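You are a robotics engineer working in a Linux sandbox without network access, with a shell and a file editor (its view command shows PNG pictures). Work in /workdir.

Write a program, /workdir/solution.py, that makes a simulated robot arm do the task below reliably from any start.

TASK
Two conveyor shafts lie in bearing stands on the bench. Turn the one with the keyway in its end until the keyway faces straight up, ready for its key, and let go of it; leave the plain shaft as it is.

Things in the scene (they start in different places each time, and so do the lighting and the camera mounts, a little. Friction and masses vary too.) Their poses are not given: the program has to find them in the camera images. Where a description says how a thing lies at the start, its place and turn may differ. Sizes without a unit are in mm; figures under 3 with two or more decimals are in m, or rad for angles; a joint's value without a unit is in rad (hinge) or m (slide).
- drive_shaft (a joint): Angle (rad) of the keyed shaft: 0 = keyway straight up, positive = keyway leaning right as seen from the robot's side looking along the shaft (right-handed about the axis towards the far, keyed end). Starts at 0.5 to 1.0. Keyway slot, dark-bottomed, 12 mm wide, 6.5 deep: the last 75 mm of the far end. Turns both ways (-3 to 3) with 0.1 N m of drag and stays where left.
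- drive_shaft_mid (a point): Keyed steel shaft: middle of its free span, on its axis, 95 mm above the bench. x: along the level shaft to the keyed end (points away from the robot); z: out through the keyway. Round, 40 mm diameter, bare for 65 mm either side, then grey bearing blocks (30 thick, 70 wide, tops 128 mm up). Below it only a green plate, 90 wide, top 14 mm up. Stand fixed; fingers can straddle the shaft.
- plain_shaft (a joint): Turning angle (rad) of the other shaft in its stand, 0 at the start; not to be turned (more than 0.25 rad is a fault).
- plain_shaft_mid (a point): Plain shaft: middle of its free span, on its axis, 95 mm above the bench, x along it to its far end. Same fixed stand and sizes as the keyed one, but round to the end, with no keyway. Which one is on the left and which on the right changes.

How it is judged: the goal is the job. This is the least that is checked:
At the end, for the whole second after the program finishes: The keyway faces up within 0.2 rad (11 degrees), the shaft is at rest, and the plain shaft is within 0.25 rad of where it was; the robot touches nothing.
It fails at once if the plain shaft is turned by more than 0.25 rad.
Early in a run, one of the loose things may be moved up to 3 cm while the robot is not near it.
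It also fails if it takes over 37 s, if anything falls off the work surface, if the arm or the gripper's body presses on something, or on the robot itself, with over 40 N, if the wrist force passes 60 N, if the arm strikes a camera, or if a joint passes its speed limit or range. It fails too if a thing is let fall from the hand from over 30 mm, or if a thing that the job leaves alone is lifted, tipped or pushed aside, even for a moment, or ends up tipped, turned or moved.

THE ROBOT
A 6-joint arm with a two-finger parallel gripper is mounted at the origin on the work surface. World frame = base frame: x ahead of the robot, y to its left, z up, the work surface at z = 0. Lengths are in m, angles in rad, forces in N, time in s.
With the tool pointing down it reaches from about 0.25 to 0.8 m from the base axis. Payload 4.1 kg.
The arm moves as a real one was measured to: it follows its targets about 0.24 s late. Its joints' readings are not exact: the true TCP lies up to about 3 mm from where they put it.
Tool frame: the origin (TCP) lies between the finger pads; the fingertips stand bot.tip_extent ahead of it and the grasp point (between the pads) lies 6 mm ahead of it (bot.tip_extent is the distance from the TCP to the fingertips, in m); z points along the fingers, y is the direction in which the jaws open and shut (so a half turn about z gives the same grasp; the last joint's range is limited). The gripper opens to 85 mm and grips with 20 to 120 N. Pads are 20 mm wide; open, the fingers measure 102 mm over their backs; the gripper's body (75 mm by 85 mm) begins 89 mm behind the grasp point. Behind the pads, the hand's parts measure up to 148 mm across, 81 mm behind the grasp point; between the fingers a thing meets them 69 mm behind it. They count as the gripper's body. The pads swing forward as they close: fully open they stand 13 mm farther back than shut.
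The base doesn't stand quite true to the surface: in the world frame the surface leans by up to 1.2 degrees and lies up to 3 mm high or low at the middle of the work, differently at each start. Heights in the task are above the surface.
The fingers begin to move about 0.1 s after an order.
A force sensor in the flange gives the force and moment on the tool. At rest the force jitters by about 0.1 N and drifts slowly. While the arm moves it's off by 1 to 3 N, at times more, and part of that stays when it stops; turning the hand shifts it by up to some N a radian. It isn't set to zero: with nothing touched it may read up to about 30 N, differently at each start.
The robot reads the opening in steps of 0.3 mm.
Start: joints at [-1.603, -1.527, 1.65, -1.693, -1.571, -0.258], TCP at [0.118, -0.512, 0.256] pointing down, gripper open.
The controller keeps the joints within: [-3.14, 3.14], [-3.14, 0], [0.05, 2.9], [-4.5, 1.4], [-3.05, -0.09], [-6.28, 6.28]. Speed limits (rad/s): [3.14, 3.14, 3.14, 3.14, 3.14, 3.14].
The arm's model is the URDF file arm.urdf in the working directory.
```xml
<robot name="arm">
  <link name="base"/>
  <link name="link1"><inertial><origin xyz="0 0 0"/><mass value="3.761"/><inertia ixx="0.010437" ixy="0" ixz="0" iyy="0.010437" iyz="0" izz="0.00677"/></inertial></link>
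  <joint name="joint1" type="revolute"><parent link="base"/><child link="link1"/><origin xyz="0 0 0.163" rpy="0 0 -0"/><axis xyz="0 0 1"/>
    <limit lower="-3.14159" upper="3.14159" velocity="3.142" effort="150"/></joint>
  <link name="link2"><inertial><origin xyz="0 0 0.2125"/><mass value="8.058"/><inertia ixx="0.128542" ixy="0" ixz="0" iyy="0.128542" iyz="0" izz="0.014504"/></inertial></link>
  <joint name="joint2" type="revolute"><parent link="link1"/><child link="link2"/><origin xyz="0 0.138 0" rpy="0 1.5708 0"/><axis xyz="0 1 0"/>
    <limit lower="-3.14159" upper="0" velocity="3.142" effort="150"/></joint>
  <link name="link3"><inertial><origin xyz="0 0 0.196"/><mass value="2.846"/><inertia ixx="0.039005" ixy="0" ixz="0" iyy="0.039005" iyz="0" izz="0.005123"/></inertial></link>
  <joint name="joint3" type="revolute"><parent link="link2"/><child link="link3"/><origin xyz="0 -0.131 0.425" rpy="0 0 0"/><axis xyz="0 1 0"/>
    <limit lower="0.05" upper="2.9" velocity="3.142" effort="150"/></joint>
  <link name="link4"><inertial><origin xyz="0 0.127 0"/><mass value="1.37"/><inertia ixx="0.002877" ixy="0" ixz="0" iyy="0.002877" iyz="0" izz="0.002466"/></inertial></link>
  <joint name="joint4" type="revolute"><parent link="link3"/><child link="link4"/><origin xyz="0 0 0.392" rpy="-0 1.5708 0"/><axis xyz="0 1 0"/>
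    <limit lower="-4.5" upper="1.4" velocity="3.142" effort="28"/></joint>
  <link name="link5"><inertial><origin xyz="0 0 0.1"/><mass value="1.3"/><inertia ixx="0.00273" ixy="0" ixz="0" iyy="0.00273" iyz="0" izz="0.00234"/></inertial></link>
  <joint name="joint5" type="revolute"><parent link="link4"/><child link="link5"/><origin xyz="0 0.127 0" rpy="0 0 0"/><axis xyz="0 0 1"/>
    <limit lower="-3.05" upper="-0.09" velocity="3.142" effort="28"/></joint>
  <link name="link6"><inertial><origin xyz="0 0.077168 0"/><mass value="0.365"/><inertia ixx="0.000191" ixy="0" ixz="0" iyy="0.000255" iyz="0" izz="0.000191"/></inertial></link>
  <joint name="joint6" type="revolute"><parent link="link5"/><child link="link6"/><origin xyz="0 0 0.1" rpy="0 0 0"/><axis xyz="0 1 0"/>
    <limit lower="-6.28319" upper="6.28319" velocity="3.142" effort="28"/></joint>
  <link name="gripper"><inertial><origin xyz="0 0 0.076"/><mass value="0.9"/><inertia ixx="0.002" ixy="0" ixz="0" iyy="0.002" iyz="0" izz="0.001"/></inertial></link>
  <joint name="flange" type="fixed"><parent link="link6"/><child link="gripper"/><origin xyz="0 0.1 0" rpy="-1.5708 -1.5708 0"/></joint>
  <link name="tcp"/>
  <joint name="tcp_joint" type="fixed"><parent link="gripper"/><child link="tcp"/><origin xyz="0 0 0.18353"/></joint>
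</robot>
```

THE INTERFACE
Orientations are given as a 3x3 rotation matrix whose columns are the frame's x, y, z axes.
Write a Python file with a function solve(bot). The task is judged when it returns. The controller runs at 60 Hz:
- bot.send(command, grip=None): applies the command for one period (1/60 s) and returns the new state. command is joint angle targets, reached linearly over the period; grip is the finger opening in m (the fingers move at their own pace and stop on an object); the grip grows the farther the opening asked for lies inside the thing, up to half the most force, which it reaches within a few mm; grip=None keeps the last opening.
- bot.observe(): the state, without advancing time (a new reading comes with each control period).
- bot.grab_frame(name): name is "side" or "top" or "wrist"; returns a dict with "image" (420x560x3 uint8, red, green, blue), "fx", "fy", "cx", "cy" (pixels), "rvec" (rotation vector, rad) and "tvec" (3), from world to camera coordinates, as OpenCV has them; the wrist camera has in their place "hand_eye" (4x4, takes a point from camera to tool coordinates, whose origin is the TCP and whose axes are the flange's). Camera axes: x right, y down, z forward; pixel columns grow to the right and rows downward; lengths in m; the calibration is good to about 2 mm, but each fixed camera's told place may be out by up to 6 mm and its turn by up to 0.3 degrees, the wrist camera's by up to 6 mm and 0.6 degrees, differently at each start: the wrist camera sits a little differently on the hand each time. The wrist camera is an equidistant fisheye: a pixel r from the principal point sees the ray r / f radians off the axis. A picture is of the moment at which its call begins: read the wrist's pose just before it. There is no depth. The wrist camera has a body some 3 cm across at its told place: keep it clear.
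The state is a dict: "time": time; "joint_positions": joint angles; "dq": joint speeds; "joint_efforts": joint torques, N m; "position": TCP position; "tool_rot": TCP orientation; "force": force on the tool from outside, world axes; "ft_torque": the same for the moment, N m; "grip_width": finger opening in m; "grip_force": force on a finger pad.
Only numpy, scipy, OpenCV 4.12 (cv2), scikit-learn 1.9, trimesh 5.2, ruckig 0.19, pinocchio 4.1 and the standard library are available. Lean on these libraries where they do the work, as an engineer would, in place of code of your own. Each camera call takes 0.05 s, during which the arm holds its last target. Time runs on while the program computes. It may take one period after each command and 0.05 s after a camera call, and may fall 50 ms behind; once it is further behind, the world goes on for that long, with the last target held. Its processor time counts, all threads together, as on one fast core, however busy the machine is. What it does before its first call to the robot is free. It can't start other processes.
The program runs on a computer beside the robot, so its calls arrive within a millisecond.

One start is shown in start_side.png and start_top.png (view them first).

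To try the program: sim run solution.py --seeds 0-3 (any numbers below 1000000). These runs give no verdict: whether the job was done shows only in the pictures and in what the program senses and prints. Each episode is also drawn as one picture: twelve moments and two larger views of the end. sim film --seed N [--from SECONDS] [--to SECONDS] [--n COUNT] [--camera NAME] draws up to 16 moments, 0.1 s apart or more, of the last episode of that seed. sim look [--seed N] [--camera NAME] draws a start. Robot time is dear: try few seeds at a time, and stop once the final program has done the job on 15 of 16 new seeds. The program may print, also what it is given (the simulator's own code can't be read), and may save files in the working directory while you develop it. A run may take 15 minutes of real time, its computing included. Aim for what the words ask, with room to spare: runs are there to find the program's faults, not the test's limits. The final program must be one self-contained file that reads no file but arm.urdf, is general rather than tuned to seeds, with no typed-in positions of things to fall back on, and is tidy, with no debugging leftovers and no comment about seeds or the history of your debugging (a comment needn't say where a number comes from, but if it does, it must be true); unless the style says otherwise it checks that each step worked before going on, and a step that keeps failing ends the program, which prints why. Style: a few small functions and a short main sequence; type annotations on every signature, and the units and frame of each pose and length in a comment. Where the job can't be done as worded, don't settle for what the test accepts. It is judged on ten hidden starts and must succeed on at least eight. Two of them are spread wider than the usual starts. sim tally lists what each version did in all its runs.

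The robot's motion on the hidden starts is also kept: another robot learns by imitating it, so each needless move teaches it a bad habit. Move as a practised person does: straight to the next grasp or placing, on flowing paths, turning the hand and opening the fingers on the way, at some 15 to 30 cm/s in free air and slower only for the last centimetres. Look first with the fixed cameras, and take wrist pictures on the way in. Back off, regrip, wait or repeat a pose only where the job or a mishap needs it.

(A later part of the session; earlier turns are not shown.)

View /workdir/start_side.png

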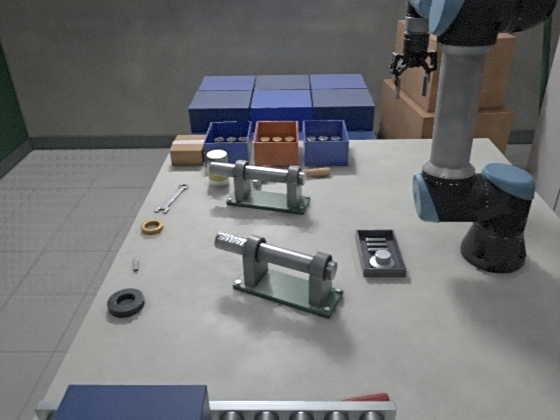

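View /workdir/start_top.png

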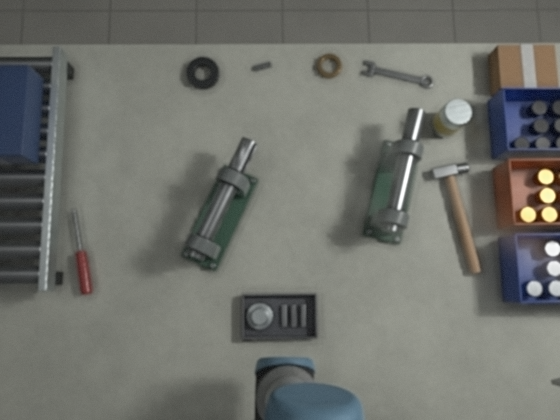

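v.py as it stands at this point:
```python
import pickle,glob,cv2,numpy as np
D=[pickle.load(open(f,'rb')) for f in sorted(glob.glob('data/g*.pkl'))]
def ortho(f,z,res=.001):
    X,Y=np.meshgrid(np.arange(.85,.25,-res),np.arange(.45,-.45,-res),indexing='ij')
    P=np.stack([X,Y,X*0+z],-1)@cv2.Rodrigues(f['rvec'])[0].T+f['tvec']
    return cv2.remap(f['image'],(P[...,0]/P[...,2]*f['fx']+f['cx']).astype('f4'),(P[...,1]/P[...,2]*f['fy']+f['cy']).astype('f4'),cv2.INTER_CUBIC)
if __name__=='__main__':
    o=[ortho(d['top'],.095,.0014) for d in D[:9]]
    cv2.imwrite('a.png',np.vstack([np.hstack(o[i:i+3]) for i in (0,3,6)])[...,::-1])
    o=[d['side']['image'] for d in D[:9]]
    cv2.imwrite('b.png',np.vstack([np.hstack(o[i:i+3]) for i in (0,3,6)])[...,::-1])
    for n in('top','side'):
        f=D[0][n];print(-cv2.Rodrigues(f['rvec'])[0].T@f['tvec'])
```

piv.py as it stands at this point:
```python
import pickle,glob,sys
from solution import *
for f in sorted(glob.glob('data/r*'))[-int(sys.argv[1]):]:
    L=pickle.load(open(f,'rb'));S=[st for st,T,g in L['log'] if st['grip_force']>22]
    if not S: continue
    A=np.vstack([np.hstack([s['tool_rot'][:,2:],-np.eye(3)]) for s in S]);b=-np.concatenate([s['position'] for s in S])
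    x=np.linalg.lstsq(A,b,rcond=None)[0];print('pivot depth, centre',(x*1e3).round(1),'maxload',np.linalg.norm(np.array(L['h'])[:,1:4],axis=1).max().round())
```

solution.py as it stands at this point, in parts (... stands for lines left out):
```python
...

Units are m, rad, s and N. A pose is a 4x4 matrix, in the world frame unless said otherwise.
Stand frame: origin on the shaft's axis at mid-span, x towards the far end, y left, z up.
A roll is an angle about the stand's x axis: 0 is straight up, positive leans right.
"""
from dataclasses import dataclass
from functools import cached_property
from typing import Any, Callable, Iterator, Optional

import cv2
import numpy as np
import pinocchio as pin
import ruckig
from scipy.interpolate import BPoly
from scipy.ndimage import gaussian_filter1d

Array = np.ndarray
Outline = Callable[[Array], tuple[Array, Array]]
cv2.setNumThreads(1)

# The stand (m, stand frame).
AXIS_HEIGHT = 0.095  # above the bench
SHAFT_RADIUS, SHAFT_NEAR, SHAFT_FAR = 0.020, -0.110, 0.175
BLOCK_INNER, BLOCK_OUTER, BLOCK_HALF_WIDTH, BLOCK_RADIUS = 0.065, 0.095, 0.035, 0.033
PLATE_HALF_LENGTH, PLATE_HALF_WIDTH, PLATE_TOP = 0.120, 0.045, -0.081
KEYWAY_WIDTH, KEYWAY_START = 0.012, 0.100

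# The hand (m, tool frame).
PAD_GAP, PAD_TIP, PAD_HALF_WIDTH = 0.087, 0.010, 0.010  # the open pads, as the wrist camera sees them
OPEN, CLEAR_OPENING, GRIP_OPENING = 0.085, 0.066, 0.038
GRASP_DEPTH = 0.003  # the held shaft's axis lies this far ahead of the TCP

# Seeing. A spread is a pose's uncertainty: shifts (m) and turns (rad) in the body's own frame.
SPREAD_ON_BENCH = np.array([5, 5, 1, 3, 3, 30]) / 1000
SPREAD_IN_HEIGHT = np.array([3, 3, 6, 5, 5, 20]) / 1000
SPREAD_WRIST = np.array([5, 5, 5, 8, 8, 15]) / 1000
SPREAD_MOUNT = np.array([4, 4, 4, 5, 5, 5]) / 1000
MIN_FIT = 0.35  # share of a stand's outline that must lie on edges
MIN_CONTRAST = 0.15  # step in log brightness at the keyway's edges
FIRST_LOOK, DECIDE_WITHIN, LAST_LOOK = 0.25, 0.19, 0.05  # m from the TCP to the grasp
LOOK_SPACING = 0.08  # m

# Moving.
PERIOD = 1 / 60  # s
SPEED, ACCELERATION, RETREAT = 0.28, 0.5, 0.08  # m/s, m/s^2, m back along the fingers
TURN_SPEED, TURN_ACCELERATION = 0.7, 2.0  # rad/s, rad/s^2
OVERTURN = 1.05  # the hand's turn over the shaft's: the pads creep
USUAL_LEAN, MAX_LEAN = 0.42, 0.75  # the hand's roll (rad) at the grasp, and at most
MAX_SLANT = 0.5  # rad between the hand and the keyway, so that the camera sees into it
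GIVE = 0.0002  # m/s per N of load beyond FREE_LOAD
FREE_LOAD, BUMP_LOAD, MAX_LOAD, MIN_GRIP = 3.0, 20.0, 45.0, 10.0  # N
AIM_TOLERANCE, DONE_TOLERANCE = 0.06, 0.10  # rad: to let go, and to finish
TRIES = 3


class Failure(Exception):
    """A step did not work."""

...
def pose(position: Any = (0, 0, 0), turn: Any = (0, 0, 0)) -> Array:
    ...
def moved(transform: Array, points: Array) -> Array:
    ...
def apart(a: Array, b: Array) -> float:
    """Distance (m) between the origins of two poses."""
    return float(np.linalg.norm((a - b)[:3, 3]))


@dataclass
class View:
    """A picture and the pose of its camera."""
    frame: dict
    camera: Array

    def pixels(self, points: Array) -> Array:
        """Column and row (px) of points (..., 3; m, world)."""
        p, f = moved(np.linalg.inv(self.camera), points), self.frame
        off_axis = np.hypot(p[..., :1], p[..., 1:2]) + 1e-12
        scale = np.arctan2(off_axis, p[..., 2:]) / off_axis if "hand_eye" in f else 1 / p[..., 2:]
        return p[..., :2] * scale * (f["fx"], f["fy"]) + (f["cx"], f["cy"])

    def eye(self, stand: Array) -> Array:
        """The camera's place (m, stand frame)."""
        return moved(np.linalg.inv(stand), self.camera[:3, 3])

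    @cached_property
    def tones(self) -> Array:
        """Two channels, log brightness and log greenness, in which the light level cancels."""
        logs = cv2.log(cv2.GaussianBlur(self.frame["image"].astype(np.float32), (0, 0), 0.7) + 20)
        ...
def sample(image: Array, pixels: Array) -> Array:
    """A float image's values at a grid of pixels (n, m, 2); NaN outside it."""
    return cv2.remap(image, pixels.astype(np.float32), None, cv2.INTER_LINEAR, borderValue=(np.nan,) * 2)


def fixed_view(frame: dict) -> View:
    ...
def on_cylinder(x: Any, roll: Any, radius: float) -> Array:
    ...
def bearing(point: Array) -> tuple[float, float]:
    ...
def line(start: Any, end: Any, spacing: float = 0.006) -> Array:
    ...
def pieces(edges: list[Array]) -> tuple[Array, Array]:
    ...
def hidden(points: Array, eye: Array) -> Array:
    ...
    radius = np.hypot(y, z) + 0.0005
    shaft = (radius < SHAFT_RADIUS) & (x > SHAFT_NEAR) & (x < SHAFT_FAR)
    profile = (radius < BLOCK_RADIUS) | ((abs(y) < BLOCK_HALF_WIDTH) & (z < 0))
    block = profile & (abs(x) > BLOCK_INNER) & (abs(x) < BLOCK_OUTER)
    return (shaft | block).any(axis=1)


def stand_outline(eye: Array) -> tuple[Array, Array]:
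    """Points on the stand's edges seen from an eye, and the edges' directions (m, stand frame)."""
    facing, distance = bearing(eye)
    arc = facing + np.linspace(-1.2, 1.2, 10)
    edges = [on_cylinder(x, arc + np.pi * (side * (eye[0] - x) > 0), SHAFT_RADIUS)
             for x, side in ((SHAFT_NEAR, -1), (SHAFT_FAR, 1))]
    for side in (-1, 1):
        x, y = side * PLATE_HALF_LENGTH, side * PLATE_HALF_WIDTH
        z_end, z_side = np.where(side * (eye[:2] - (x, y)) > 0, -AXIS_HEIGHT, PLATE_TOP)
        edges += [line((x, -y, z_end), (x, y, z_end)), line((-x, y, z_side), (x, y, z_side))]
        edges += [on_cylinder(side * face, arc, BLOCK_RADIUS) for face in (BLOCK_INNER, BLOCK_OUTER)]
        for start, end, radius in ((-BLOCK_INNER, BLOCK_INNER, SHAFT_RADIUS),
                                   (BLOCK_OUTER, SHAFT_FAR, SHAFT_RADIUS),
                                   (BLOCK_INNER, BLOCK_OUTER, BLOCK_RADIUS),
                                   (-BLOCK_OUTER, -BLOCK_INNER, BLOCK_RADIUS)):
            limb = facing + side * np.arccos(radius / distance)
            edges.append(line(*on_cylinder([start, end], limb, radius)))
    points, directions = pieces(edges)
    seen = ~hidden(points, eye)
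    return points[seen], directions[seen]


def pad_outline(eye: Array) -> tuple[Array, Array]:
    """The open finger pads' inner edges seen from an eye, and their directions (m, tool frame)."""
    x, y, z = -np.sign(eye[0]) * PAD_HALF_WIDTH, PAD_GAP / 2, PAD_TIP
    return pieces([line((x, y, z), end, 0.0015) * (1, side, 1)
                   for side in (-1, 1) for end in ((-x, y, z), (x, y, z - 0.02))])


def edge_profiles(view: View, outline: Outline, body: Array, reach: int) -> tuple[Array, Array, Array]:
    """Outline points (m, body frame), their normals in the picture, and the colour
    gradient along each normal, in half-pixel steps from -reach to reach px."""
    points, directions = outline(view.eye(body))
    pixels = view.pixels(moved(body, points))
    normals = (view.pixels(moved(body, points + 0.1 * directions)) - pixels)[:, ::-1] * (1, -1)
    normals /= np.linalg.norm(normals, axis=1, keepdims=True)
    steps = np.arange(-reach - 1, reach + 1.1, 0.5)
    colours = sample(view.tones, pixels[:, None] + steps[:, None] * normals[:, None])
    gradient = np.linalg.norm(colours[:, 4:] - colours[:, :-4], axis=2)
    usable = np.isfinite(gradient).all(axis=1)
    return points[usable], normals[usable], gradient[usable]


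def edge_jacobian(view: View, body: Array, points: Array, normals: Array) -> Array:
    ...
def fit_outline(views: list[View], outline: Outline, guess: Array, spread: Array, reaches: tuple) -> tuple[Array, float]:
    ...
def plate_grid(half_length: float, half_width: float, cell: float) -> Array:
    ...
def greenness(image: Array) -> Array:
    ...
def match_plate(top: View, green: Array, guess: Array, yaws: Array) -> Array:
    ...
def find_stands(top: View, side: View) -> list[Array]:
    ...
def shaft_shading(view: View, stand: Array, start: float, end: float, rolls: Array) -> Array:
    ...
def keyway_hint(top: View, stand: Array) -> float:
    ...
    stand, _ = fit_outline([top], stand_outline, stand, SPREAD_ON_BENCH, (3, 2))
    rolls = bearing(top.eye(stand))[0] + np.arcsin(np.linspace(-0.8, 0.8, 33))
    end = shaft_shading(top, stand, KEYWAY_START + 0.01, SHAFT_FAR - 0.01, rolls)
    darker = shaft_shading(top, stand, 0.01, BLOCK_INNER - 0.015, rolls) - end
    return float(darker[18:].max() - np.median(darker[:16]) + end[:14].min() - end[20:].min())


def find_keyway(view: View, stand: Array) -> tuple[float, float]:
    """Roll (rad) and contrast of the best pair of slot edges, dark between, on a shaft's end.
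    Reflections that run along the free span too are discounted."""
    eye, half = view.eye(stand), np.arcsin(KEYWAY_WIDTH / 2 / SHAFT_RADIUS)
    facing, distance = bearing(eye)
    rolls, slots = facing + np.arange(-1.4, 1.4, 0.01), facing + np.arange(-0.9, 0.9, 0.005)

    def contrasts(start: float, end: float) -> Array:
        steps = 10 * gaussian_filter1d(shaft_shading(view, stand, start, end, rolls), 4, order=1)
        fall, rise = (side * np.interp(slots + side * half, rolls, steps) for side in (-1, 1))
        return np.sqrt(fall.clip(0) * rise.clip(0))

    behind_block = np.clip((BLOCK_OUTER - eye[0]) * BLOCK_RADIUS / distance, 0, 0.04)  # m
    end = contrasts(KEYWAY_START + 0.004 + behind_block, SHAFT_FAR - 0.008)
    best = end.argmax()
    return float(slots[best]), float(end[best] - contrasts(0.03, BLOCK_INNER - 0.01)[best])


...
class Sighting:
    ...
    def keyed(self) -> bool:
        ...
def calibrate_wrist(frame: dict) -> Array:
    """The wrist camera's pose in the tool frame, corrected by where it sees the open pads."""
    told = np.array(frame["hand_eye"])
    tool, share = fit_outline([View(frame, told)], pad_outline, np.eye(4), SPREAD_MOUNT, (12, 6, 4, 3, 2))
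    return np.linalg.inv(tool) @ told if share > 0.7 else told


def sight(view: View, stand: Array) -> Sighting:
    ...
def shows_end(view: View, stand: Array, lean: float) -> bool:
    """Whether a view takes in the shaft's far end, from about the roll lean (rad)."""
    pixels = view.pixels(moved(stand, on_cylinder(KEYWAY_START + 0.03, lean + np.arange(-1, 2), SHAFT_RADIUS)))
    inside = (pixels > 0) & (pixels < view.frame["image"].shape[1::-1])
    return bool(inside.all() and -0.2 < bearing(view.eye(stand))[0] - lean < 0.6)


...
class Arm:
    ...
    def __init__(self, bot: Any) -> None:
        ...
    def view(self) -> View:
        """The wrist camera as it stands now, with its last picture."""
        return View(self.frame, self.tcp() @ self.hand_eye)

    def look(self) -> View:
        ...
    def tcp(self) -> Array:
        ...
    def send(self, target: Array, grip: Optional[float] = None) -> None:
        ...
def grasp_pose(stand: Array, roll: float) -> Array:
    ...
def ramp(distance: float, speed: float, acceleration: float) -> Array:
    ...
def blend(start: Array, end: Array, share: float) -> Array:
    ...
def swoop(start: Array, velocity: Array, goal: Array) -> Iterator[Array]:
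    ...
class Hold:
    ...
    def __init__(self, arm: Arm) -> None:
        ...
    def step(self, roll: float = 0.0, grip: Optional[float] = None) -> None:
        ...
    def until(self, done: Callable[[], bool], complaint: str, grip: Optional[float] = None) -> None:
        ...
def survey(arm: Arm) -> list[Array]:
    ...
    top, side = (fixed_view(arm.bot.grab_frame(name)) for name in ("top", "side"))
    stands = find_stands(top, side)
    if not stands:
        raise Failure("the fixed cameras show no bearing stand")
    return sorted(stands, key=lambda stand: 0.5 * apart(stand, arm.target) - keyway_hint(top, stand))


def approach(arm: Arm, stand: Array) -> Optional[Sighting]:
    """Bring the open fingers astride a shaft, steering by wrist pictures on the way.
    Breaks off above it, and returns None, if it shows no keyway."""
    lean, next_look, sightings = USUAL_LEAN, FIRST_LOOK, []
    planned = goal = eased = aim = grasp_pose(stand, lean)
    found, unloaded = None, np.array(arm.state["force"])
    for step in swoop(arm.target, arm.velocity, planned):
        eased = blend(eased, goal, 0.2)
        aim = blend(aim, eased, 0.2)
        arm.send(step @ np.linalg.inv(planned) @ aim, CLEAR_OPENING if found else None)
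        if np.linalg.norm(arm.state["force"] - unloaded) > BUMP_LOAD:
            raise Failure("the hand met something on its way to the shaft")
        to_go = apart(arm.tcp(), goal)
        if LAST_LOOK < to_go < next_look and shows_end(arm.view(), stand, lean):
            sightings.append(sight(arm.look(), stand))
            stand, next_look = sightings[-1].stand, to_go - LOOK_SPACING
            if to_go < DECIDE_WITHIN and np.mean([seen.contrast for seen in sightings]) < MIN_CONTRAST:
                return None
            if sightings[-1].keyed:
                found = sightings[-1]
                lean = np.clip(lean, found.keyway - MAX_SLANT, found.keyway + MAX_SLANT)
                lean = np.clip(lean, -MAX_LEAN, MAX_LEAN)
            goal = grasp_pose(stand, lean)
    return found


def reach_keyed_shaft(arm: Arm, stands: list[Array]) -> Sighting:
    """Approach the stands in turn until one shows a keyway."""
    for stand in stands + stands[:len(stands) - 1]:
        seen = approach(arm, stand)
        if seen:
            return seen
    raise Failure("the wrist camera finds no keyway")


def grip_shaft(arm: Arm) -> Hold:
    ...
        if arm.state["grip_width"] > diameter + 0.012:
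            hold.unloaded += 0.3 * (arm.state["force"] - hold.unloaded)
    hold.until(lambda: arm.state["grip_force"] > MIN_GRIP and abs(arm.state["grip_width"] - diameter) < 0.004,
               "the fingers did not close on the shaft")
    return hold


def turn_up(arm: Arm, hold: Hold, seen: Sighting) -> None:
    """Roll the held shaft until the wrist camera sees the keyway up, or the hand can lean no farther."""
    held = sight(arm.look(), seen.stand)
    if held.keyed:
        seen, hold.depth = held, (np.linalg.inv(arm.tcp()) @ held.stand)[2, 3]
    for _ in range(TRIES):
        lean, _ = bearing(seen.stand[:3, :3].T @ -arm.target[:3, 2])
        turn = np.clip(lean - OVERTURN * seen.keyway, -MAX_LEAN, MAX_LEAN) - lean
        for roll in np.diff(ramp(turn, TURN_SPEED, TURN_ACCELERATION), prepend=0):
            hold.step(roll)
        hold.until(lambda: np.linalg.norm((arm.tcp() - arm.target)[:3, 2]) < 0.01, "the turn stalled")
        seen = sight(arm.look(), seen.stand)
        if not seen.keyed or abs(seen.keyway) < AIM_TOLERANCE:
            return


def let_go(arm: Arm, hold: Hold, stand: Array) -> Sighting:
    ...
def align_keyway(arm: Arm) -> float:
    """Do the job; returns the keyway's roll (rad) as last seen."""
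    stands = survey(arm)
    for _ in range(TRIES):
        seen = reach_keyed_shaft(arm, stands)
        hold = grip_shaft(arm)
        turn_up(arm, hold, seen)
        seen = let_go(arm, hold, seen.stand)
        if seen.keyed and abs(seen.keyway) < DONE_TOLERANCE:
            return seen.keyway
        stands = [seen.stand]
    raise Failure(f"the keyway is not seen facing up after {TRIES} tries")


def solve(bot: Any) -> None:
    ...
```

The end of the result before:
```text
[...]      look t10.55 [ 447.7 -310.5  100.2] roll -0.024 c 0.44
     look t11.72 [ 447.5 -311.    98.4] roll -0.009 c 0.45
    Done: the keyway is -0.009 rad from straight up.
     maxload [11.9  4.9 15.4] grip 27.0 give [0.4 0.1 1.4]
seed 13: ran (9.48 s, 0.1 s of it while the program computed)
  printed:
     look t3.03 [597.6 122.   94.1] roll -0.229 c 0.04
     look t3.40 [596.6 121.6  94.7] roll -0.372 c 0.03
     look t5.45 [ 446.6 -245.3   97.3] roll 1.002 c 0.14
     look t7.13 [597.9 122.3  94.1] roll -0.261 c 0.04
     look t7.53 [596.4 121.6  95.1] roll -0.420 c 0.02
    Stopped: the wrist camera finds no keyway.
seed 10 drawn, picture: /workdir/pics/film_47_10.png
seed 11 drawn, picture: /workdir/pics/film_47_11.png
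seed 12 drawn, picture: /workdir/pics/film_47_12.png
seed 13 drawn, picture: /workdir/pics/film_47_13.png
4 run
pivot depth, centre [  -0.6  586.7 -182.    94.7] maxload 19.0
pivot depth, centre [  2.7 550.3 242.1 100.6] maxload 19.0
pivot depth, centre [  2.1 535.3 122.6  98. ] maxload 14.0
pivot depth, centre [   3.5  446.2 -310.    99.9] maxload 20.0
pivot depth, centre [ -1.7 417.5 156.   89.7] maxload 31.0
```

```bash
cd /workdir; cat > l2.py <<'E'
import pickle,glob,sys
from solution import *
o=[]
for k,f in enumerate(sorted(glob.glob('data/r*'))[-int(sys.argv[1]):]):
    L=pickle.load(open(f,'rb'))
    for fr,c,s,r in L['looks']:
        v=View(fr,c);x,y=np.mgrid[.17:.02:-.0006,.03:-.03:-.0003];fa=bearing(v.eye(s))[0]
        im=np.nan_to_num(sample(fr['image'].astype('f4'),v.pixels(moved(s@pose(turn=(fa,0,0)),np.dstack([x,y,0*x]))))).astype('u1')
        for u in(33,167): cv2.line(im,(u,75),(u,90),(255,0,0),1)
        cv2.putText(im,'%d: %.2f c%.2f f%.2f'%(k,*r,fa),(2,240),0,.5,(255,255,0),1);o.append(im)
o+=[o[0]*0]*(-len(o)%9)
cv2.imwrite('a.png',np.vstack([np.hstack(o[i:i+9]) for i in range(0,len(o),9)])[...,::-1])
E
python l2.py 6; python - <<'E'
import pickle,glob
from solution import *
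F=sorted(glob.glob('/workdir/data/r*'));o=[]
for f in F[-6:]:
  L=pickle.load(open(f,'rb'))['looks']
  for i in ((3,5,6) if len(L)==11 else (5,) if len(L)==8 and L[5][2][0,3]<.45 else ()):
    fr,c,s,r=L[i];v=View(fr,c);im=cv2.warpAffine(fr['image'],np.array([[2.5,0,-450.],[0,2.5,0]]),(480,1000))
    for p in v.pixels(moved(s,stand_outline(v.eye(s))[0])): cv2.circle(im,tuple(np.round(2.5*p-(450,0)).astype(int)),1,(255,0,0),-1)
    o.append(im)
cv2.imwrite('b.png',np.hstack(o)[...,::-1])
E
```

View /workdir/a.png

View /workdir/b.png

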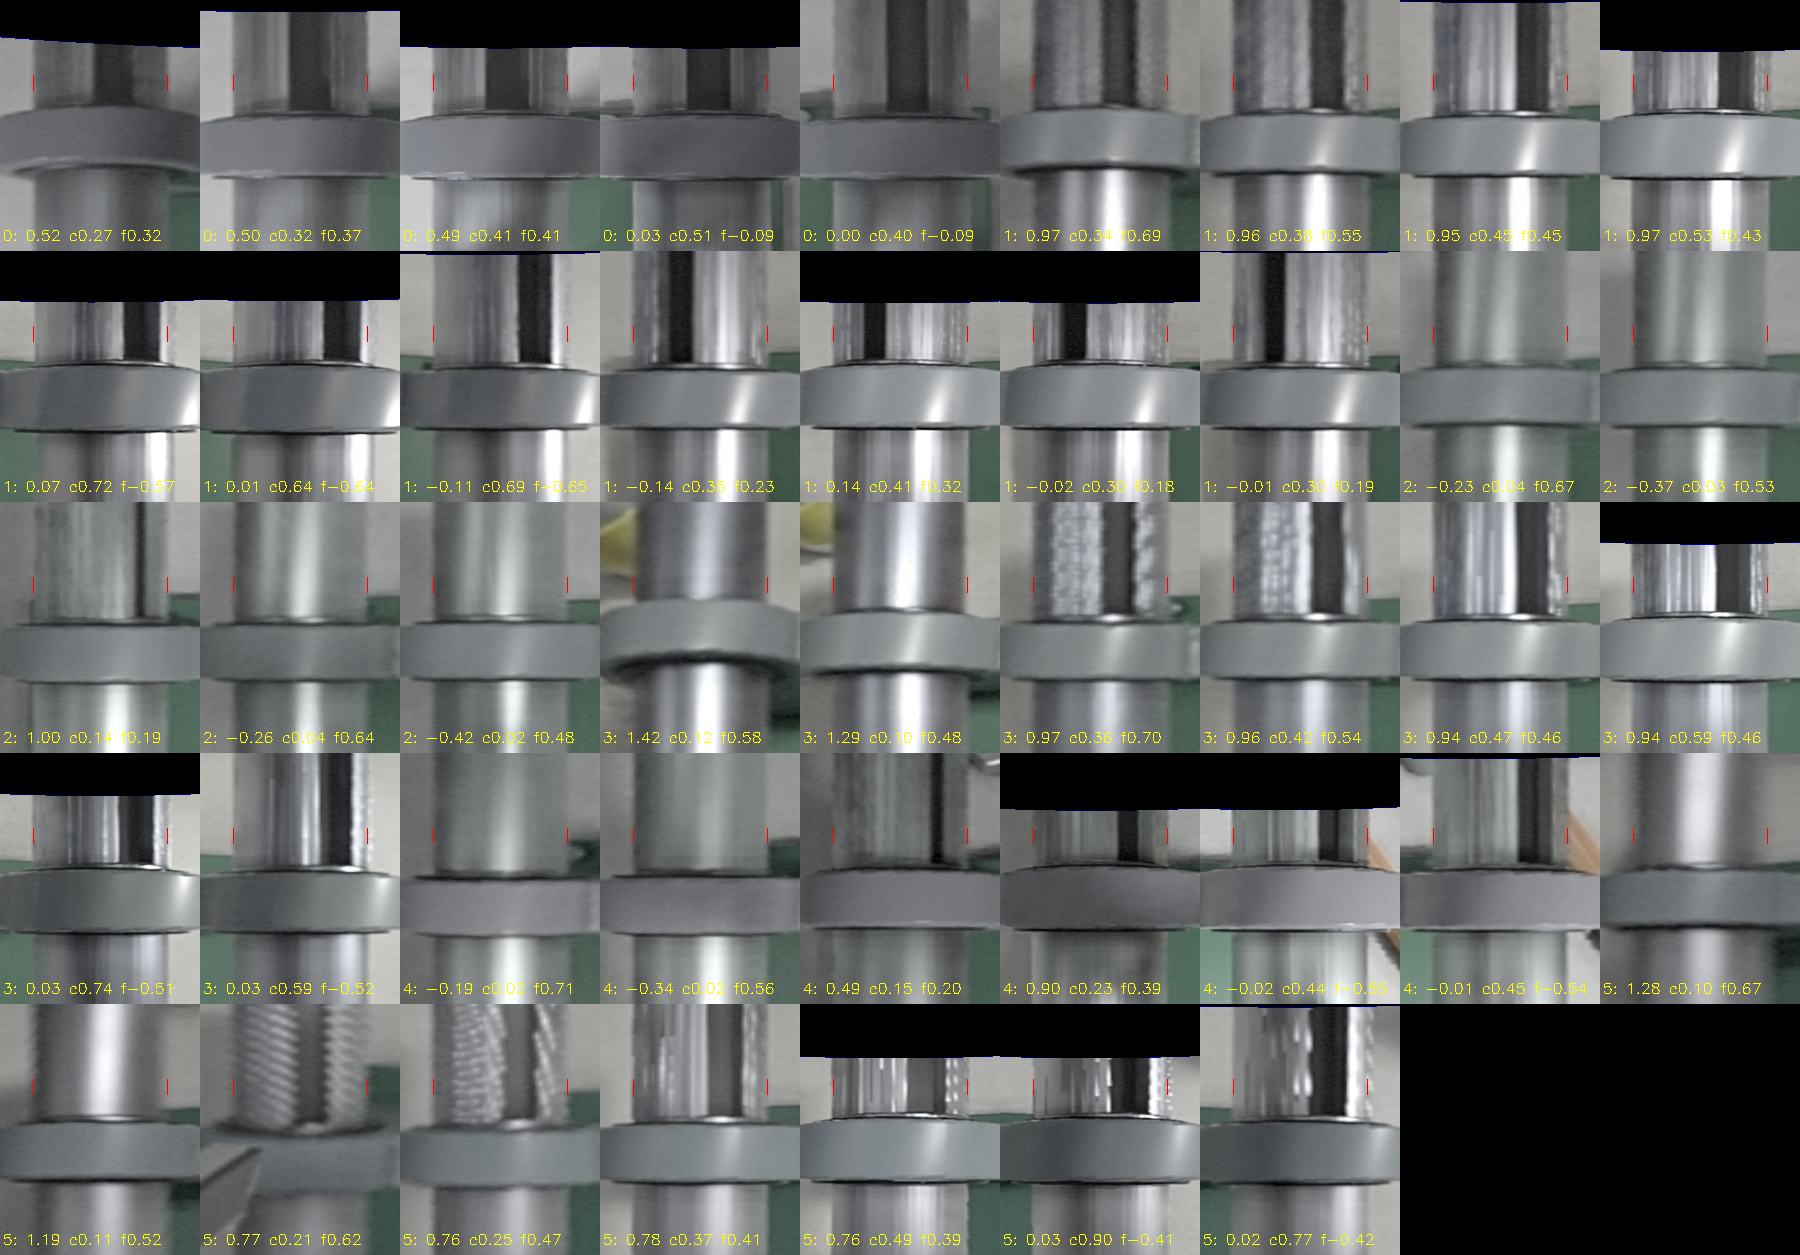

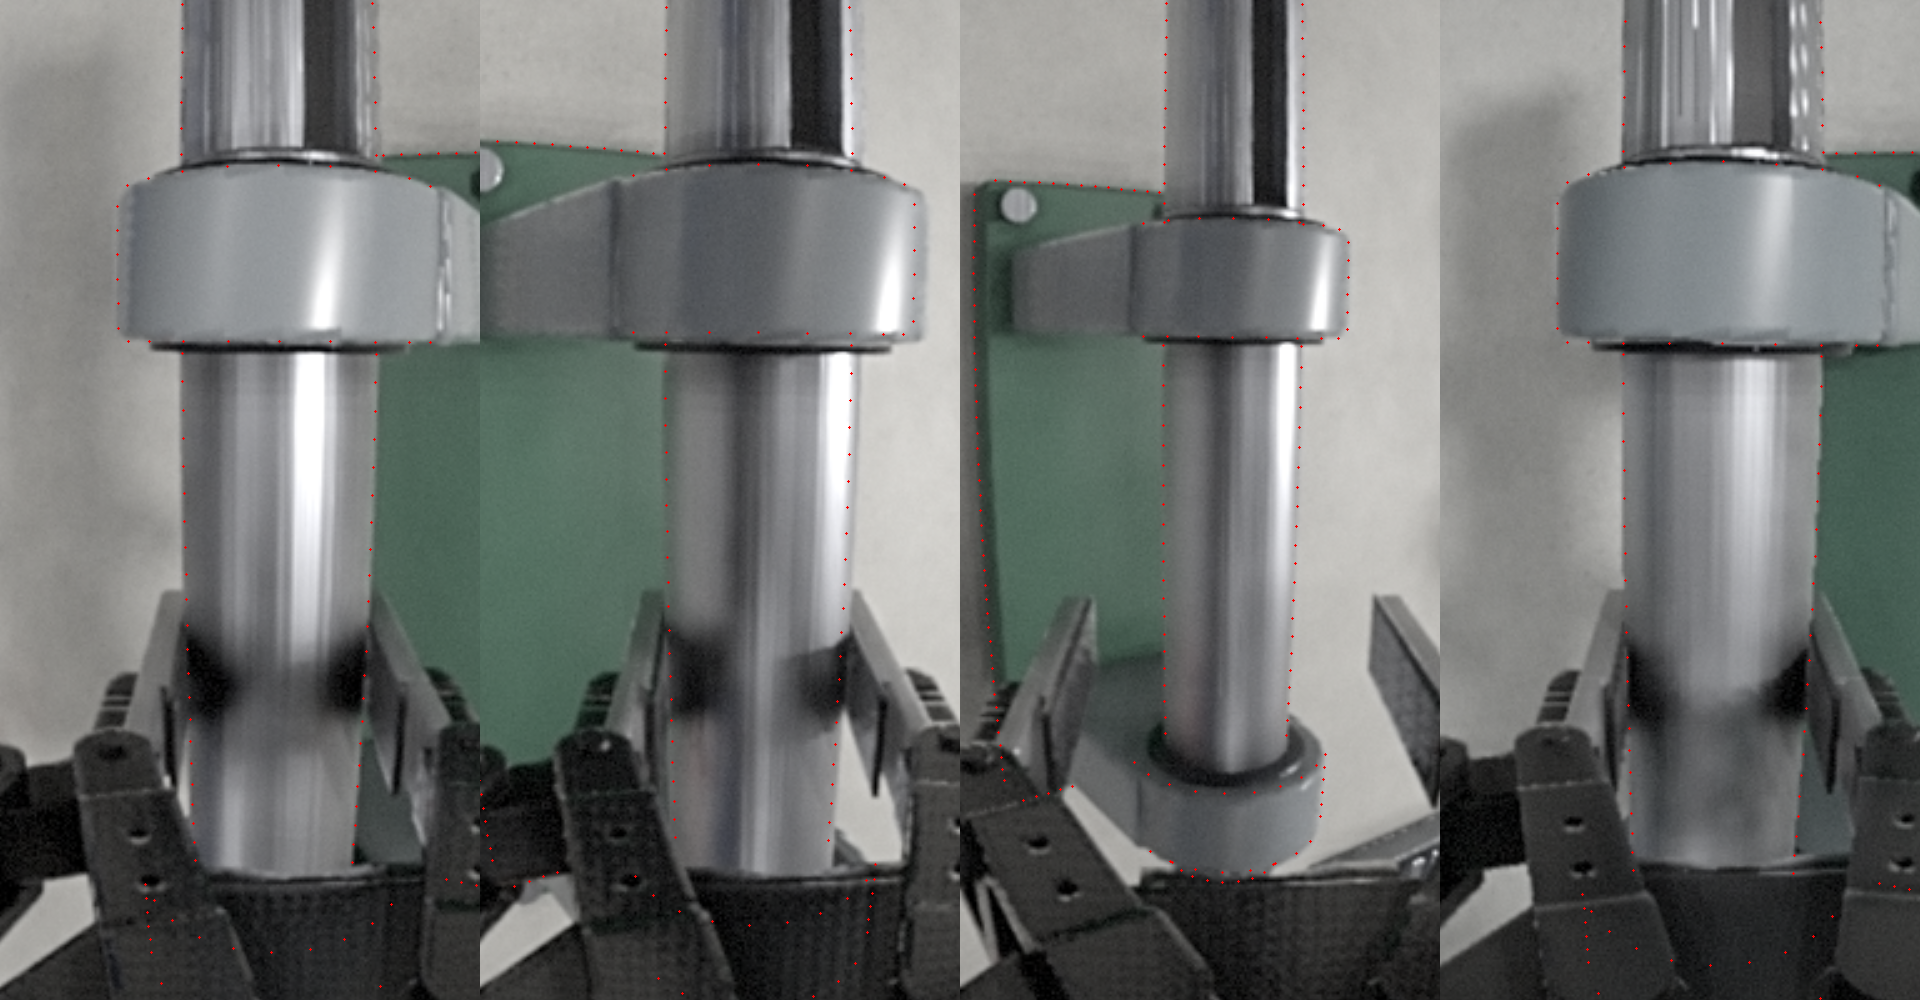

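```bash
cd /workdir; python - <<'E'
s=open('solution.py').read()
def between(a,b,new):
    global s
    i=s.index(a);j=s.index(b,i);s=s[:i]+new+s[j:]
def rep(a,b):
    global s
    assert a in s,a
    s=s.replace(a,b)
rep('''    def eye(self''','''    def behind_hand(self, points: Array) -> Array:
        """Which points (n, 3; m, world) the fingers or their links may cover."""
        if "hand_eye" not in self.frame:
            return np.zeros(len(points), bool)
        mount = np.array(self.frame["hand_eye"])
        rays = moved(np.linalg.inv(self.camera), points) @ mount[:3, :3].T
        x, y, _ = (mount[:3, 3] + rays * (PAD_TIP - mount[2, 3]) / rays[:, 2:]).T  # m, tool frame
        return (x < -0.04) | ((x < 0.02) & (abs(y) > self.opening / 2 - 0.006))

    def eye(self''')
rep('''    """A picture and the pose of its camera."""
    frame: dict
    camera: Array
''','''    """A picture, the pose of its camera, and the fingers' opening (m) at the time."""
    frame: dict
    camera: Array
    opening: float = OPEN
''')
rep("self.tcp() @ self.hand_eye)",'self.tcp() @ self.hand_eye, self.state["grip_width"])')
rep("Outline = Callable[[Array],",'Outline = Callable[["View", Array],')
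rep('''def stand_outline(eye: Array) -> tuple[Array, Array]:
    """Points on the stand's edges seen from an eye, and the edges' directions (m, stand frame)."""
''','''def stand_outline(view: View, stand: Array) -> tuple[Array, Array]:
    """Points on the stand's visible edges, and the edges' directions (m, stand frame)."""
    eye = view.eye(stand)
''')
rep("seen = ~hidden(points, eye)","seen = ~hidden(points, eye) & ~view.behind_hand(moved(stand, points))")
rep("def pad_outline(eye: Array)","def pad_outline(view: View, tool: Array)");rep("The open finger pads' inner edges seen from an eye,","Points on the open finger pads' inner edges,");rep("-np.sign(eye[0])","-np.sign(view.eye(tool)[0])")
rep("outline(view.eye(body))","outline(view, body)")
rep('''    def eye(self, stand: Array) -> Array:
        """The camera's place (m, stand frame)."""
        return moved(np.linalg.inv(stand),''','''    def eye(self, body: Array) -> Array:
        """The camera's place (m) in the frame of a body with this pose."""
        return moved(np.linalg.inv(body),''')
rep('''NaN outside it."""
''','''NaN outside it."""
    if not pixels.size:
        return np.zeros(pixels.shape[:2] + image.shape[2:])
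''')
between("def find_keyway","    behind_block",'''def apparent_roll(rolls: Array, radius: float, eye: Array) -> Array:
    """Rolls (rad) on the shaft's surface at which an eye (m, stand frame) sees points that lie
    at the given rolls and radius (m) inside it."""
    facing, distance = bearing(eye)
    ray = np.arctan2(radius * np.sin(rolls - facing), distance - radius * np.cos(rolls - facing))
    return facing + np.arcsin(distance * np.sin(ray) / SHAFT_RADIUS) - ray


def find_keyway(view: View, stand: Array) -> tuple[float, float]:
    """Roll (rad) and contrast of the best pair of slot edges, dark between, on a shaft's end.
    The dark stops at the slot's rim or, if a wall is lit, at its floor's corner.
    Reflections that run along the free span too are discounted."""
    eye = view.eye(stand)
    facing, distance = bearing(eye)
    rolls, slots = facing + np.arange(-1.2, 1.2, 0.01), facing + np.arange(-0.6, 0.6, 0.005)
    rim = np.arcsin(KEYWAY_WIDTH / 2 / SHAFT_RADIUS)
    corner, corner_radius = bearing(np.array([0, -KEYWAY_WIDTH / 2, SHAFT_RADIUS - KEYWAY_DEPTH]))

    def edge(steps: Array, side: int) -> Array:
        floor = side * (apparent_roll(slots + side * corner, corner_radius, eye) - slots)
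        places = slots + side * np.linspace(np.minimum(floor, rim), rim, 3)
        return (side * np.interp(places, rolls, steps)).max(axis=0).clip(0)

    def contrasts(start: float, end: float) -> Array:
        steps = 10 * gaussian_filter1d(shaft_shading(view, stand, start, end, rolls), 4, order=1)
        return np.sqrt(edge(steps, -1) * edge(steps, 1))

''')
open('solution.py','w').write(s)
E
cat > t8.py <<'E'
import pickle,glob,sys
from solution import *
from v import D
print([(round(h[2,3]*1e3,1).item(),round(q,2)) for h,q in (fit_outline([View(d['wrist'],d['wrist']['hand_eye'])],pad_outline,np.eye(4),SPREAD_MOUNT,(12,6,4,3,2)) for d in D)])
for f in sorted(glob.glob('data/r*'))[-int(sys.argv[1]):]:
    L=pickle.load(open(f,'rb'));S=[st for st,T,g in L['log'] if st['grip_force']>22][:150]
    if S:
        A=np.vstack([np.hstack([s['tool_rot'][:,2:],-np.eye(3)]) for s in S]);b=-np.concatenate([s['position'] for s in S])
        print('pivot',(np.linalg.lstsq(A,b,rcond=None)[0]*1e3).round(1))
    else: print()
    p=None
    for fr,c,s,r in L['looks']:
        if p is None or apart(p,s)>.05:p=s
        v=View(fr,c);fa,d=bearing(v.eye(s));v.opening=.039 if d<.18 else .066 if d<.3 else .085
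        p,q=fit_outline([v],stand_outline,p,SPREAD_WRIST,(14,10,6,4,3,2))
        print('  d%.2f f%5.2f'%(d,fa),(s[:3,3]*1e3).round(1),'%5.2f c%.2f ->'%r,(p[:3,3]*1e3).round(1),p[2,:2].round(3),'%5.2f c%.2f'%find_keyway(v,p),'q%.2f'%q)
E
python t8.py 6
```

```text
[(0.2, 0.36), (2.4, 1.0), (4.1, 1.0), (5.0, 1.0), (0.9, 1.0), (7.0, 0.98), (-0.9, 1.0), (1.9, 1.0), (1.9, 1.0), (2.0, 1.0), (-0.5, 1.0), (0.6, 0.38), (5.8, 0.98), (0.8, 1.0), (0.1, 0.36), (-0.3, 1.0), (0.1, 1.0), (-0.6, 1.0), (0.2, 0.36), (3.4, 1.0), (1.8, 1.0), (1.1, 1.0), (-1.4, 1.0), (4.8, 1.0), (4.8, 0.98), (2.7, 1.0), (5.0, 1.0), (1.9, 1.0), (5.3, 1.0), (0.8, 1.0)]
pivot [  -0.6  586.7 -182.    94.7]
Traceback (most recent call last):
  File "/workdir/t8.py", line 16, in <module>
    print('  d%.2f f%5.2f'%(d,fa),(s[:3,3]*1e3).round(1),'%5.2f c%.2f ->'%r,(p[:3,3]*1e3).round(1),p[2,:2].round(3),'%5.2f c%.2f'%find_keyway(v,p),'q%.2f'%q)
                                                                                                                                  ~~~~~~~~~~~^^^^^
  File "/workdir/solution.py", line 317, in find_keyway
    corner, corner_radius = bearing(np.array([0, -KEYWAY_WIDTH / 2, SHAFT_RADIUS - KEYWAY_DEPTH]))
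                                                                                   ^^^^^^^^^^^^
NameError: name 'KEYWAY_DEPTH' is not defined. Did you mean: 'KEYWAY_WIDTH'?
```

```bash
cd /workdir; python - <<'E'
s=open('solution.py').read()
s=s.replace('KEYWAY_WIDTH, KEYWAY_START = 0.012, 0.100','KEYWAY_WIDTH, KEYWAY_DEPTH, KEYWAY_START = 0.012, 0.0065, 0.100')
i=s.index('    told = np.array(frame');j=s.index('\n\ndef sight')
s=s[:i]+'''    view = View(frame, np.array(frame["hand_eye"]))
    for x, y in product((0, -0.004, 0.004), repeat=2):  # m, tool frame
        tool, share = fit_outline([view], pad_outline, pose((x, y, 0.002)), SPREAD_MOUNT, (6, 4, 3, 2))
        if share > 0.85:
            return np.linalg.inv(tool) @ view.camera
    print("The pads are not clear in the wrist picture; using the camera's told pose.")
    return view.camera
'''+s[j:]
s=s.replace('from typing','from itertools import product\nfrom typing')
open('solution.py','w').write(s)
t=open('t8.py').read().split('\n');t[3]="print(np.array([(d['wrist']['hand_eye']-calibrate_wrist(d['wrist']))[:3,3]*1e3 for d in D]).T.round(1))"
open('t8.py','w').write('\n'.join(t))
E
python t8.py 6
```

```text
[[-3.7 -2.7 -4.9  4.  -0.3  0.8 -0.8 -0.9 -2.2 -0.6  1.4 -5.2 -4.  -0.7
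  -3.2 -0.  -3.8  2.9 -4.1 -1.9  1.4 -0.6 -2.2 -2.3  4.3 -2.6  0.1 -5.4
   2.4 -3.7]
 [ 2.8 -3.1  2.1  2.4  1.2  1.3  3.  -0.3 -0.9  3.7  0.4  3.2 -2.8  4.3
   2.4 -4.6  0.1  0.2  1.9 -2.1  1.6  1.3  1.8  2.1 -3.5 -2.9  5.  -0.3
  -1.4  1.7]
 [ 2.   2.5  4.2  5.3  1.   7.4 -0.7  2.   2.1  2.2 -0.4  5.3  6.1  1.
   2.9 -0.2  0.3 -0.4 -0.5  3.5  1.9  1.3 -1.3  4.9  5.1  2.8  5.2  2.
   5.4  1. ]]
pivot [  -0.6  586.7 -182.    94.7]
  d0.30 f 0.32 [ 585.  -182.3   91.7]  0.52 c0.27 -> [ 585.2 -182.5   92.1] [-0.003  0.013]  0.53 c0.30 q0.89
  d0.23 f 0.37 [ 585.7 -180.8   91.3]  0.50 c0.32 -> [ 586.2 -181.7   92.7] [-0.004  0.015]  0.52 c0.35 q0.88
  d0.17 f 0.41 [ 586.8 -181.6   93.9]  0.49 c0.41 -> [ 586.9 -181.7   93.5] [-0.005  0.015]  0.51 c0.44 q0.83
  d0.17 f-0.09 [ 586.7 -181.3   93.2]  0.03 c0.51 -> [ 586.7 -181.3   93.2] [-0.005  0.01 ]  0.03 c0.53 q0.80
  d0.24 f-0.09 [ 586.4 -181.6   91.9]  0.00 c0.40 -> [ 586.2 -181.7   92.9] [-0.006  0.008]  0.02 c0.43 q0.77
pivot [  2.6 550.3 242.2 100.6]
  d0.39 f 0.69 [550.2 245.   96.7]  0.97 c0.34 -> [550.3 245.4  96.2] [-0.005  0.008]  0.99 c0.40 q0.95
  d0.33 f 0.55 [550.2 243.2  96.4]  0.96 c0.38 -> [550.2 243.   96.6] [-0.005  0.013]  0.99 c0.47 q0.87
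  d0.25 f 0.45 [550.3 240.7  98.5]  0.95 c0.45 -> [550.6 241.7  96.7] [-0.005  0.015]  0.99 c0.55 q0.91
  d0.17 f 0.43 [551.2 241.1  95.8]  0.97 c0.53 -> [551.5 243.6  92.9] [-0.005  0.018]  1.01 c0.52 q0.77
  d0.17 f-0.57 [552.7 237.3  96.5]  0.07 c0.72 -> [552.9 237.   95.9] [-0.001  0.019]  0.02 c0.54 q0.78
  d0.18 f-0.64 [553.9 234.2  94.2]  0.01 c0.64 -> [553.1 236.2  96.4] [-0.    0.02] -0.05 c0.62 q0.86
  d0.24 f-0.65 [551.6 238.9 101. ] -0.11 c0.69 -> [552.5 236.6  96.1] [0.002 0.021] -0.05 c0.71 q0.77
  d0.27 f 0.23 [550.4 240.1  98.8] -0.14 c0.35 -> [550.7 240.9  94.6] [0.001 0.027] -0.19 c0.48 q0.81
  d0.17 f 0.32 [550.9 239.3  98.7]  0.14 c0.41 -> [551.1 240.8  95.6] [-0.     0.029] -0.13 c0.42 q0.85
  d0.17 f 0.18 [551.1 239.3  98.9] -0.02 c0.30 -> [551.1 239.9  97.3] [-0.001  0.032] -0.31 c0.85 q0.75
  d0.24 f 0.19 [550.8 240.   97.4] -0.01 c0.30 -> [550.9 239.8  96.3] [-0.002  0.03 ] -0.33 c0.60 q0.76

  d0.40 f 0.67 [597.6 122.   94.1] -0.23 c0.04 -> [597.6 122.1  94. ] [-0.008  0.005]  1.22 c0.04 q0.98
  d0.33 f 0.53 [596.6 121.6  94.7] -0.37 c0.03 -> [596.7 121.4  95. ] [-0.01   0.006]  1.12 c0.04 q0.97
  d0.29 f 0.19 [ 446.6 -245.3   97.3]  1.00 c0.14 -> [ 446.8 -245.1   95.7] [-0.004  0.002]  0.78 c0.14 q0.68
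  d0.40 f 0.64 [597.9 122.3  94.1] -0.26 c0.04 -> [597.7 122.3  94.1] [-0.007  0.004]  1.23 c0.04 q0.98
  d0.33 f 0.48 [596.4 121.6  95.1] -0.42 c0.02 -> [596.4 121.5  95.1] [-0.008  0.005]  1.07 c0.01 q0.95
pivot [  2.1 535.3 122.6  98. ]
  d0.38 f 0.58 [ 488.5 -306.1   91.9]  1.42 c0.12 -> [ 488.5 -306.6   92.6] [-0.008  0.008]  1.17 c0.04 q0.89
  d0.33 f 0.48 [ 487.  -307.3   93. ]  1.29 c0.10 -> [ 487.  -307.6   93.3] [-0.011  0.012]  1.07 c0.02 q0.94
  d0.41 f 0.70 [536.1 128.3  92.9]  0.97 c0.36 -> [536.3 128.1  93.4] [-0.013  0.004]  1.02 c0.51 q0.93
  d0.33 f 0.54 [534.9 124.6  95.5]  0.96 c0.42 -> [535.1 124.5  95.6] [-0.015  0.008]  1.00 c0.58 q0.88
  d0.26 f 0.46 [535.3 123.2  96.6]  0.94 c0.47 -> [535.8 123.7  95.3] [-0.017  0.009]  1.01 c0.65 q0.88
  d0.17 f 0.46 [535.8 122.9  96.4]  0.94 c0.59 -> [535.9 122.9  96.7] [-0.019  0.01 ]  1.00 c0.68 q0.89
  d0.17 f-0.51 [536.2 121.7  97.1]  0.03 c0.74 -> [536.2 121.5  97.1] [-0.016  0.006]  0.03 c0.74 q0.96
  d0.24 f-0.52 [536.1 120.5  94.5]  0.03 c0.59 -> [536.1 121.9  96.6] [-0.014  0.005]  0.07 c0.76 q0.93
pivot [   3.5  446.2 -310.    99.9]
  d0.39 f 0.71 [395.2 352.3  93.1] -0.19 c0.02 -> [395.4 352.5  92.8] [0.003 0.004]  1.31 c0.02 q0.91
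  d0.32 f 0.56 [394.4 351.   92.3] -0.34 c0.02 -> [394.4 351.   92.1] [0.003 0.005]  1.15 c0.01 q0.93
  d0.28 f 0.20 [ 446.2 -310.4   99.8]  0.49 c0.15 -> [ 446.2 -310.4   98.6] [ 0.005 -0.002]  0.75 c0.16 q0.88
  d0.16 f 0.39 [ 447.3 -310.9  100.7]  0.90 c0.23 -> [ 447.7 -310.4   98.6] [ 0.005 -0.002]  0.93 c0.27 q0.80
  d0.17 f-0.55 [ 447.7 -310.5  100.2] -0.02 c0.44 -> [ 447.7 -310.8  100. ] [ 0.01  -0.005] -0.01 c0.48 q0.94
  d0.24 f-0.54 [ 447.5 -311.    98.4] -0.01 c0.45 -> [ 447.5 -310.1   99.7] [ 0.012 -0.008]  0.03 c0.44 q0.89
pivot [ -1.7 417.5 156.   89.7]
  d0.40 f 0.67 [ 592.6 -192.4   87. ]  1.28 c0.10 -> [ 592.9 -192.    86.3] [-0.003  0.004]  1.26 c0.10 q0.89
  d0.33 f 0.52 [ 591.8 -193.1   86. ]  1.19 c0.11 -> [ 591.9 -193.1   86. ] [-0.001  0.005]  1.12 c0.09 q0.89
  d0.39 f 0.62 [413.6 157.6  86.8]  0.77 c0.21 -> [413.5 158.   86.4] [-0.002  0.008]  0.81 c0.25 q0.88
  d0.33 f 0.47 [415.5 156.7  82.7]  0.76 c0.25 -> [415.4 156.5  83. ] [-0.001  0.009]  0.82 c0.32 q0.92
  d0.25 f 0.41 [417.1 155.1  82.6]  0.78 c0.37 -> [416.8 154.7  83.7] [-0.002  0.006]  0.81 c0.51 q0.87
  d0.17 f 0.39 [417.5 154.2  84.5]  0.76 c0.49 -> [417.4 154.2  83.9] [0.    0.007]  0.78 c0.51 q0.73
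  d0.17 f-0.41 [416.4 150.8  87. ]  0.03 c0.90 -> [416.  149.2  85.2] [0.005 0.004]  0.01 c0.91 q0.68
  d0.24 f-0.42 [416.  148.6  84.8]  0.02 c0.77 -> [415.9 148.8  84.3] [ 0.009 -0.   ]  0.05 c0.79 q0.72
```

```bash
cd /workdir; python - <<'E'
s=open('solution.py').read()
def between(a,b,new):
    global s
    i=s.index(a);j=s.index(b,i);s=s[:i]+new+s[j:]
def rep(a,b):
    global s
    assert a in s,a
    s=s.replace(a,b)
rep("        return np.sqrt(edge(","        steps -= gaussian_filter1d(steps, 20)  # keep only the sharp steps\n        return np.sqrt(edge(")
rep("def ramp(",'''def lean_range(stand: Array, stands: list[Array]) -> tuple[float, float]:
    """The least and greatest roll (rad) at which the hand on a shaft clears the other stand."""
    room = {-1: np.inf, 1: np.inf}  # m to the other shaft's axis, on the left and on the right
    for other in stands:
        if apart(other, stand) > PLATE_HALF_WIDTH:
            for x, y, _ in moved(np.linalg.inv(stand) @ other, line((SHAFT_NEAR, 0, 0), (SHAFT_FAR, 0, 0))):
                if abs(x) < BLOCK_OUTER:
                    side = 1 if y < 0 else -1
                    room[side] = min(room[side], abs(y))
    left, right = (min(MAX_LEAN, np.arccos(min(0.93, HAND_ROOM / room[side]))) for side in (-1, 1))
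    return -left, right


def ramp(''')
rep("GRASP_DEPTH = 0.003 ","HAND_ROOM = 0.125  # from the hand's centre line to the other shaft's axis\nGRASP_DEPTH = 0.003 ")
rep("0.42, 0.75  #","0.62, 0.8  #");rep("MAX_SLANT = 0.5","MAX_SLANT = 0.25");rep("-0.2 < bearing","-0.15 < bearing");rep("- lean < 0.6)","- lean < 0.4)")
rep("0.7, 2.0  # rad/s","0.6, 2.0  # rad/s");rep("MIN_CONTRAST = 0.15","MIN_CONTRAST = 0.10")
rep("def approach(arm: Arm, stand: Array)","def approach(arm: Arm, stand: Array, lean: float, leans: tuple[float, float])")
rep("    Breaks off above it,","    The hand leans by about lean, within leans (rad).\n    Breaks off above the shaft,")
rep("= USUAL_LEAN, FIRST_LOOK, []","= np.clip(lean, *leans), FIRST_LOOK, []")
rep("np.clip(lean, -MAX_LEAN, MAX_LEAN)","np.clip(lean, *leans)")
rep("def reach_keyed_shaft(arm: Arm, stands: list[Array])","def reach_keyed_shaft(arm: Arm, stands: list[Array], lean: float)")
rep("Approach the stands in turn until","Approach the stands in turn, leaning by about lean (rad), until")
rep("approach(arm, stand)","approach(arm, stand, lean, lean_range(stand, stands))")
rep("hold: Hold, seen: Sighting)","hold: Hold, seen: Sighting, leans: tuple[float, float])")
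rep("sees the keyway up, or the hand can lean no farther.","sees the keyway up, keeping within leans (rad).")
rep("seen.keyway, -MAX_LEAN, MAX_LEAN) - lean\n","seen.keyway, *leans) - lean\n        if not seen.keyed or abs(turn) < AIM_TOLERANCE:\n            return\n")
rep("        if not seen.keyed or abs(seen.keyway) < AIM_TOLERANCE:\n            return\n","")
rep("    stands = survey(arm)\n","    stands, lean = survey(arm), USUAL_LEAN\n")
rep("reach_keyed_shaft(arm, stands)","reach_keyed_shaft(arm, stands, lean)")
rep("turn_up(arm, hold, seen)","turn_up(arm, hold, seen, lean_range(seen.stand, stands))")
rep("        stands = [seen.stand]\n","        stands, lean = sorted(stands, key=lambda stand: apart(stand, seen.stand)), seen.keyway\n")
rep("0.06, 0.10  # rad","0.07, 0.12  # rad")
open('solution.py','w').write(s)
E
python t8.py 6 | awk '/->/{printf "%s %s | ",$(NF-2),$(NF-1)} !/->/{print ""}'
cat solution.py tail.py > dev.py; cp dev.py wrong.py; cat >> wrong.py <<'E'
_sv=survey
def survey(a): return _sv(a)[::-1]
E
(sim run dev.py --seeds 0; sim run wrong.py --seeds 11-13) | grep -v drawn; python piv.py 4
```

```text










0.53 c0.21 | 0.52 c0.26 | 0.52 c0.34 | 0.03 c0.43 | 0.02 c0.35 | 
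1.02 c0.29 | 0.99 c0.34 | 1.00 c0.38 | 1.02 c0.35 | 0.02 c0.28 | -0.05 c0.30 | -0.05 c0.43 | -0.19 c0.30 | 0.15 c0.26 | -0.30 c0.63 | -0.32 c0.40 | 
0.40 c-0.00 | 1.12 c-0.03 | 0.12 c0.04 | 1.17 c-0.03 | 1.03 c-0.03 | 
0.22 c0.02 | 0.18 c0.06 | 1.02 c0.38 | 1.00 c0.43 | 1.01 c0.48 | 1.00 c0.50 | 0.03 c0.50 | 0.07 c0.51 | 
0.42 c-0.03 | 1.15 c-0.02 | 0.48 c0.11 | 0.86 c0.13 | -0.01 c0.36 | -0.02 c0.29 | 
1.27 c0.01 | 0.12 c0.06 | 0.81 c0.17 | 0.81 c0.24 | 0.81 c0.42 | 0.78 c0.42 | 0.01 c0.67 | 0.05 c0.55 | seed 0: ran (10.4 s, 0.08 s of it while the program computed)
  peaks (forces smoothed over 0.04 s; joint_speed as a share of its limit): {'wrist_N': 28.12, 'joint_speed': 0.19}
  printed:
     look t3.28 [553.7 247.6  99. ] roll 1.010 c 0.30
     look t3.63 [553.3 245.3  99.3] roll 1.020 c 0.34
     look t4.00 [553.7 244.4  99. ] roll 0.997 c 0.43
     look t5.38 [554.7 249.6  94.9] roll 1.055 c 0.47
     look t7.90 [558.1 243.5  88. ] roll -0.107 c 0.08
     look t9.05 [554.5 243.  101.6] roll -0.083 c 0.72
    Done: the keyway is -0.083 rad from straight up.
     maxload [ 4.2 24.6 12.4] grip 28.0 give [ 0.2 -0.4  0.4]
1 run
seed 11: ran (10.89 s, 0.06 s of it while the program computed)
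  peaks (forces smoothed over 0.04 s; joint_speed as a share of its limit): {'wrist_N': 22.39, 'joint_speed': 0.33}
  printed:
     look t2.12 [ 597.5 -194.5   92.1] roll 1.364 c 0.01
     look t2.49 [ 596.4 -195.4   92.1] roll 0.179 c 0.06
     look t4.08 [419.1 156.9  90.2] roll 0.799 c 0.19
     look t4.47 [420.5 155.3  89.1] roll 0.798 c 0.20
     look t4.84 [421.7 153.5  89.9] roll 0.825 c 0.37
     look t6.24 [421.8 152.1  92.6] roll 0.793 c 0.47
     look t8.38 [422.9 153.   91.2] roll 0.041 c 0.69
     look t9.54 [422.6 152.7  91. ] roll 0.019 c 0.72
    Done: the keyway is +0.019 rad from straight up.
     maxload [ 9.2 15.3 21.7] grip 29.0 give [0.4 0.3 1.8]
seed 12: ran (13.19 s, 0.09 s of it while the program computed)
  peaks (forces smoothed over 0.04 s; joint_speed as a share of its limit): {'wrist_N': 12.32, 'joint_speed': 0.38}
  printed:
     look t3.39 [395.  353.5  91.8] roll 1.337 c -0.01
     look t3.74 [394.2 351.6  92.1] roll 1.209 c -0.01
     look t6.84 [ 446.4 -310.3  100. ] roll 0.915 c 0.25
     look t8.31 [ 447.3 -310.9  100.1] roll 0.927 c 0.58
     look t10.68 [ 447.7 -310.6  100.4] roll 0.006 c 0.47
     look t11.84 [ 447.4 -310.2   99.4] roll -0.018 c 0.45
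    Done: the keyway is -0.018 rad from straight up.
     maxload [6.6 3.1 8.3] grip 26.0 give [0.2 0.1 1.2]
seed 13: ran (9.52 s, 0.08 s of it while the program computed)
  peaks (forces smoothed over 0.04 s; joint_speed as a share of its limit): {'wrist_N': 4.85, 'joint_speed': 0.28}
  printed:
     look t2.98 [597.4 123.4  92.9] roll 0.447 c -0.01
     look t3.33 [596.4 122.4  94.3] roll 0.393 c -0.01
     look t5.48 [ 446.8 -244.8   97.9] roll -0.153 c 0.06
     look t7.20 [597.4 122.7  93.8] roll 0.412 c -0.02
     look t7.57 [596.4 122.   94.7] roll 1.175 c -0.03
    Stopped: the wrist camera finds no keyway.
3 run
pivot depth, centre [  1.6 553.9 243.4 100.6] maxload 28.0
pivot depth, centre [   3.6  446.4 -310.    99.9] maxload 11.0
pivot depth, centre [  3.  421.9 153.6  91. ] maxload 23.0
```

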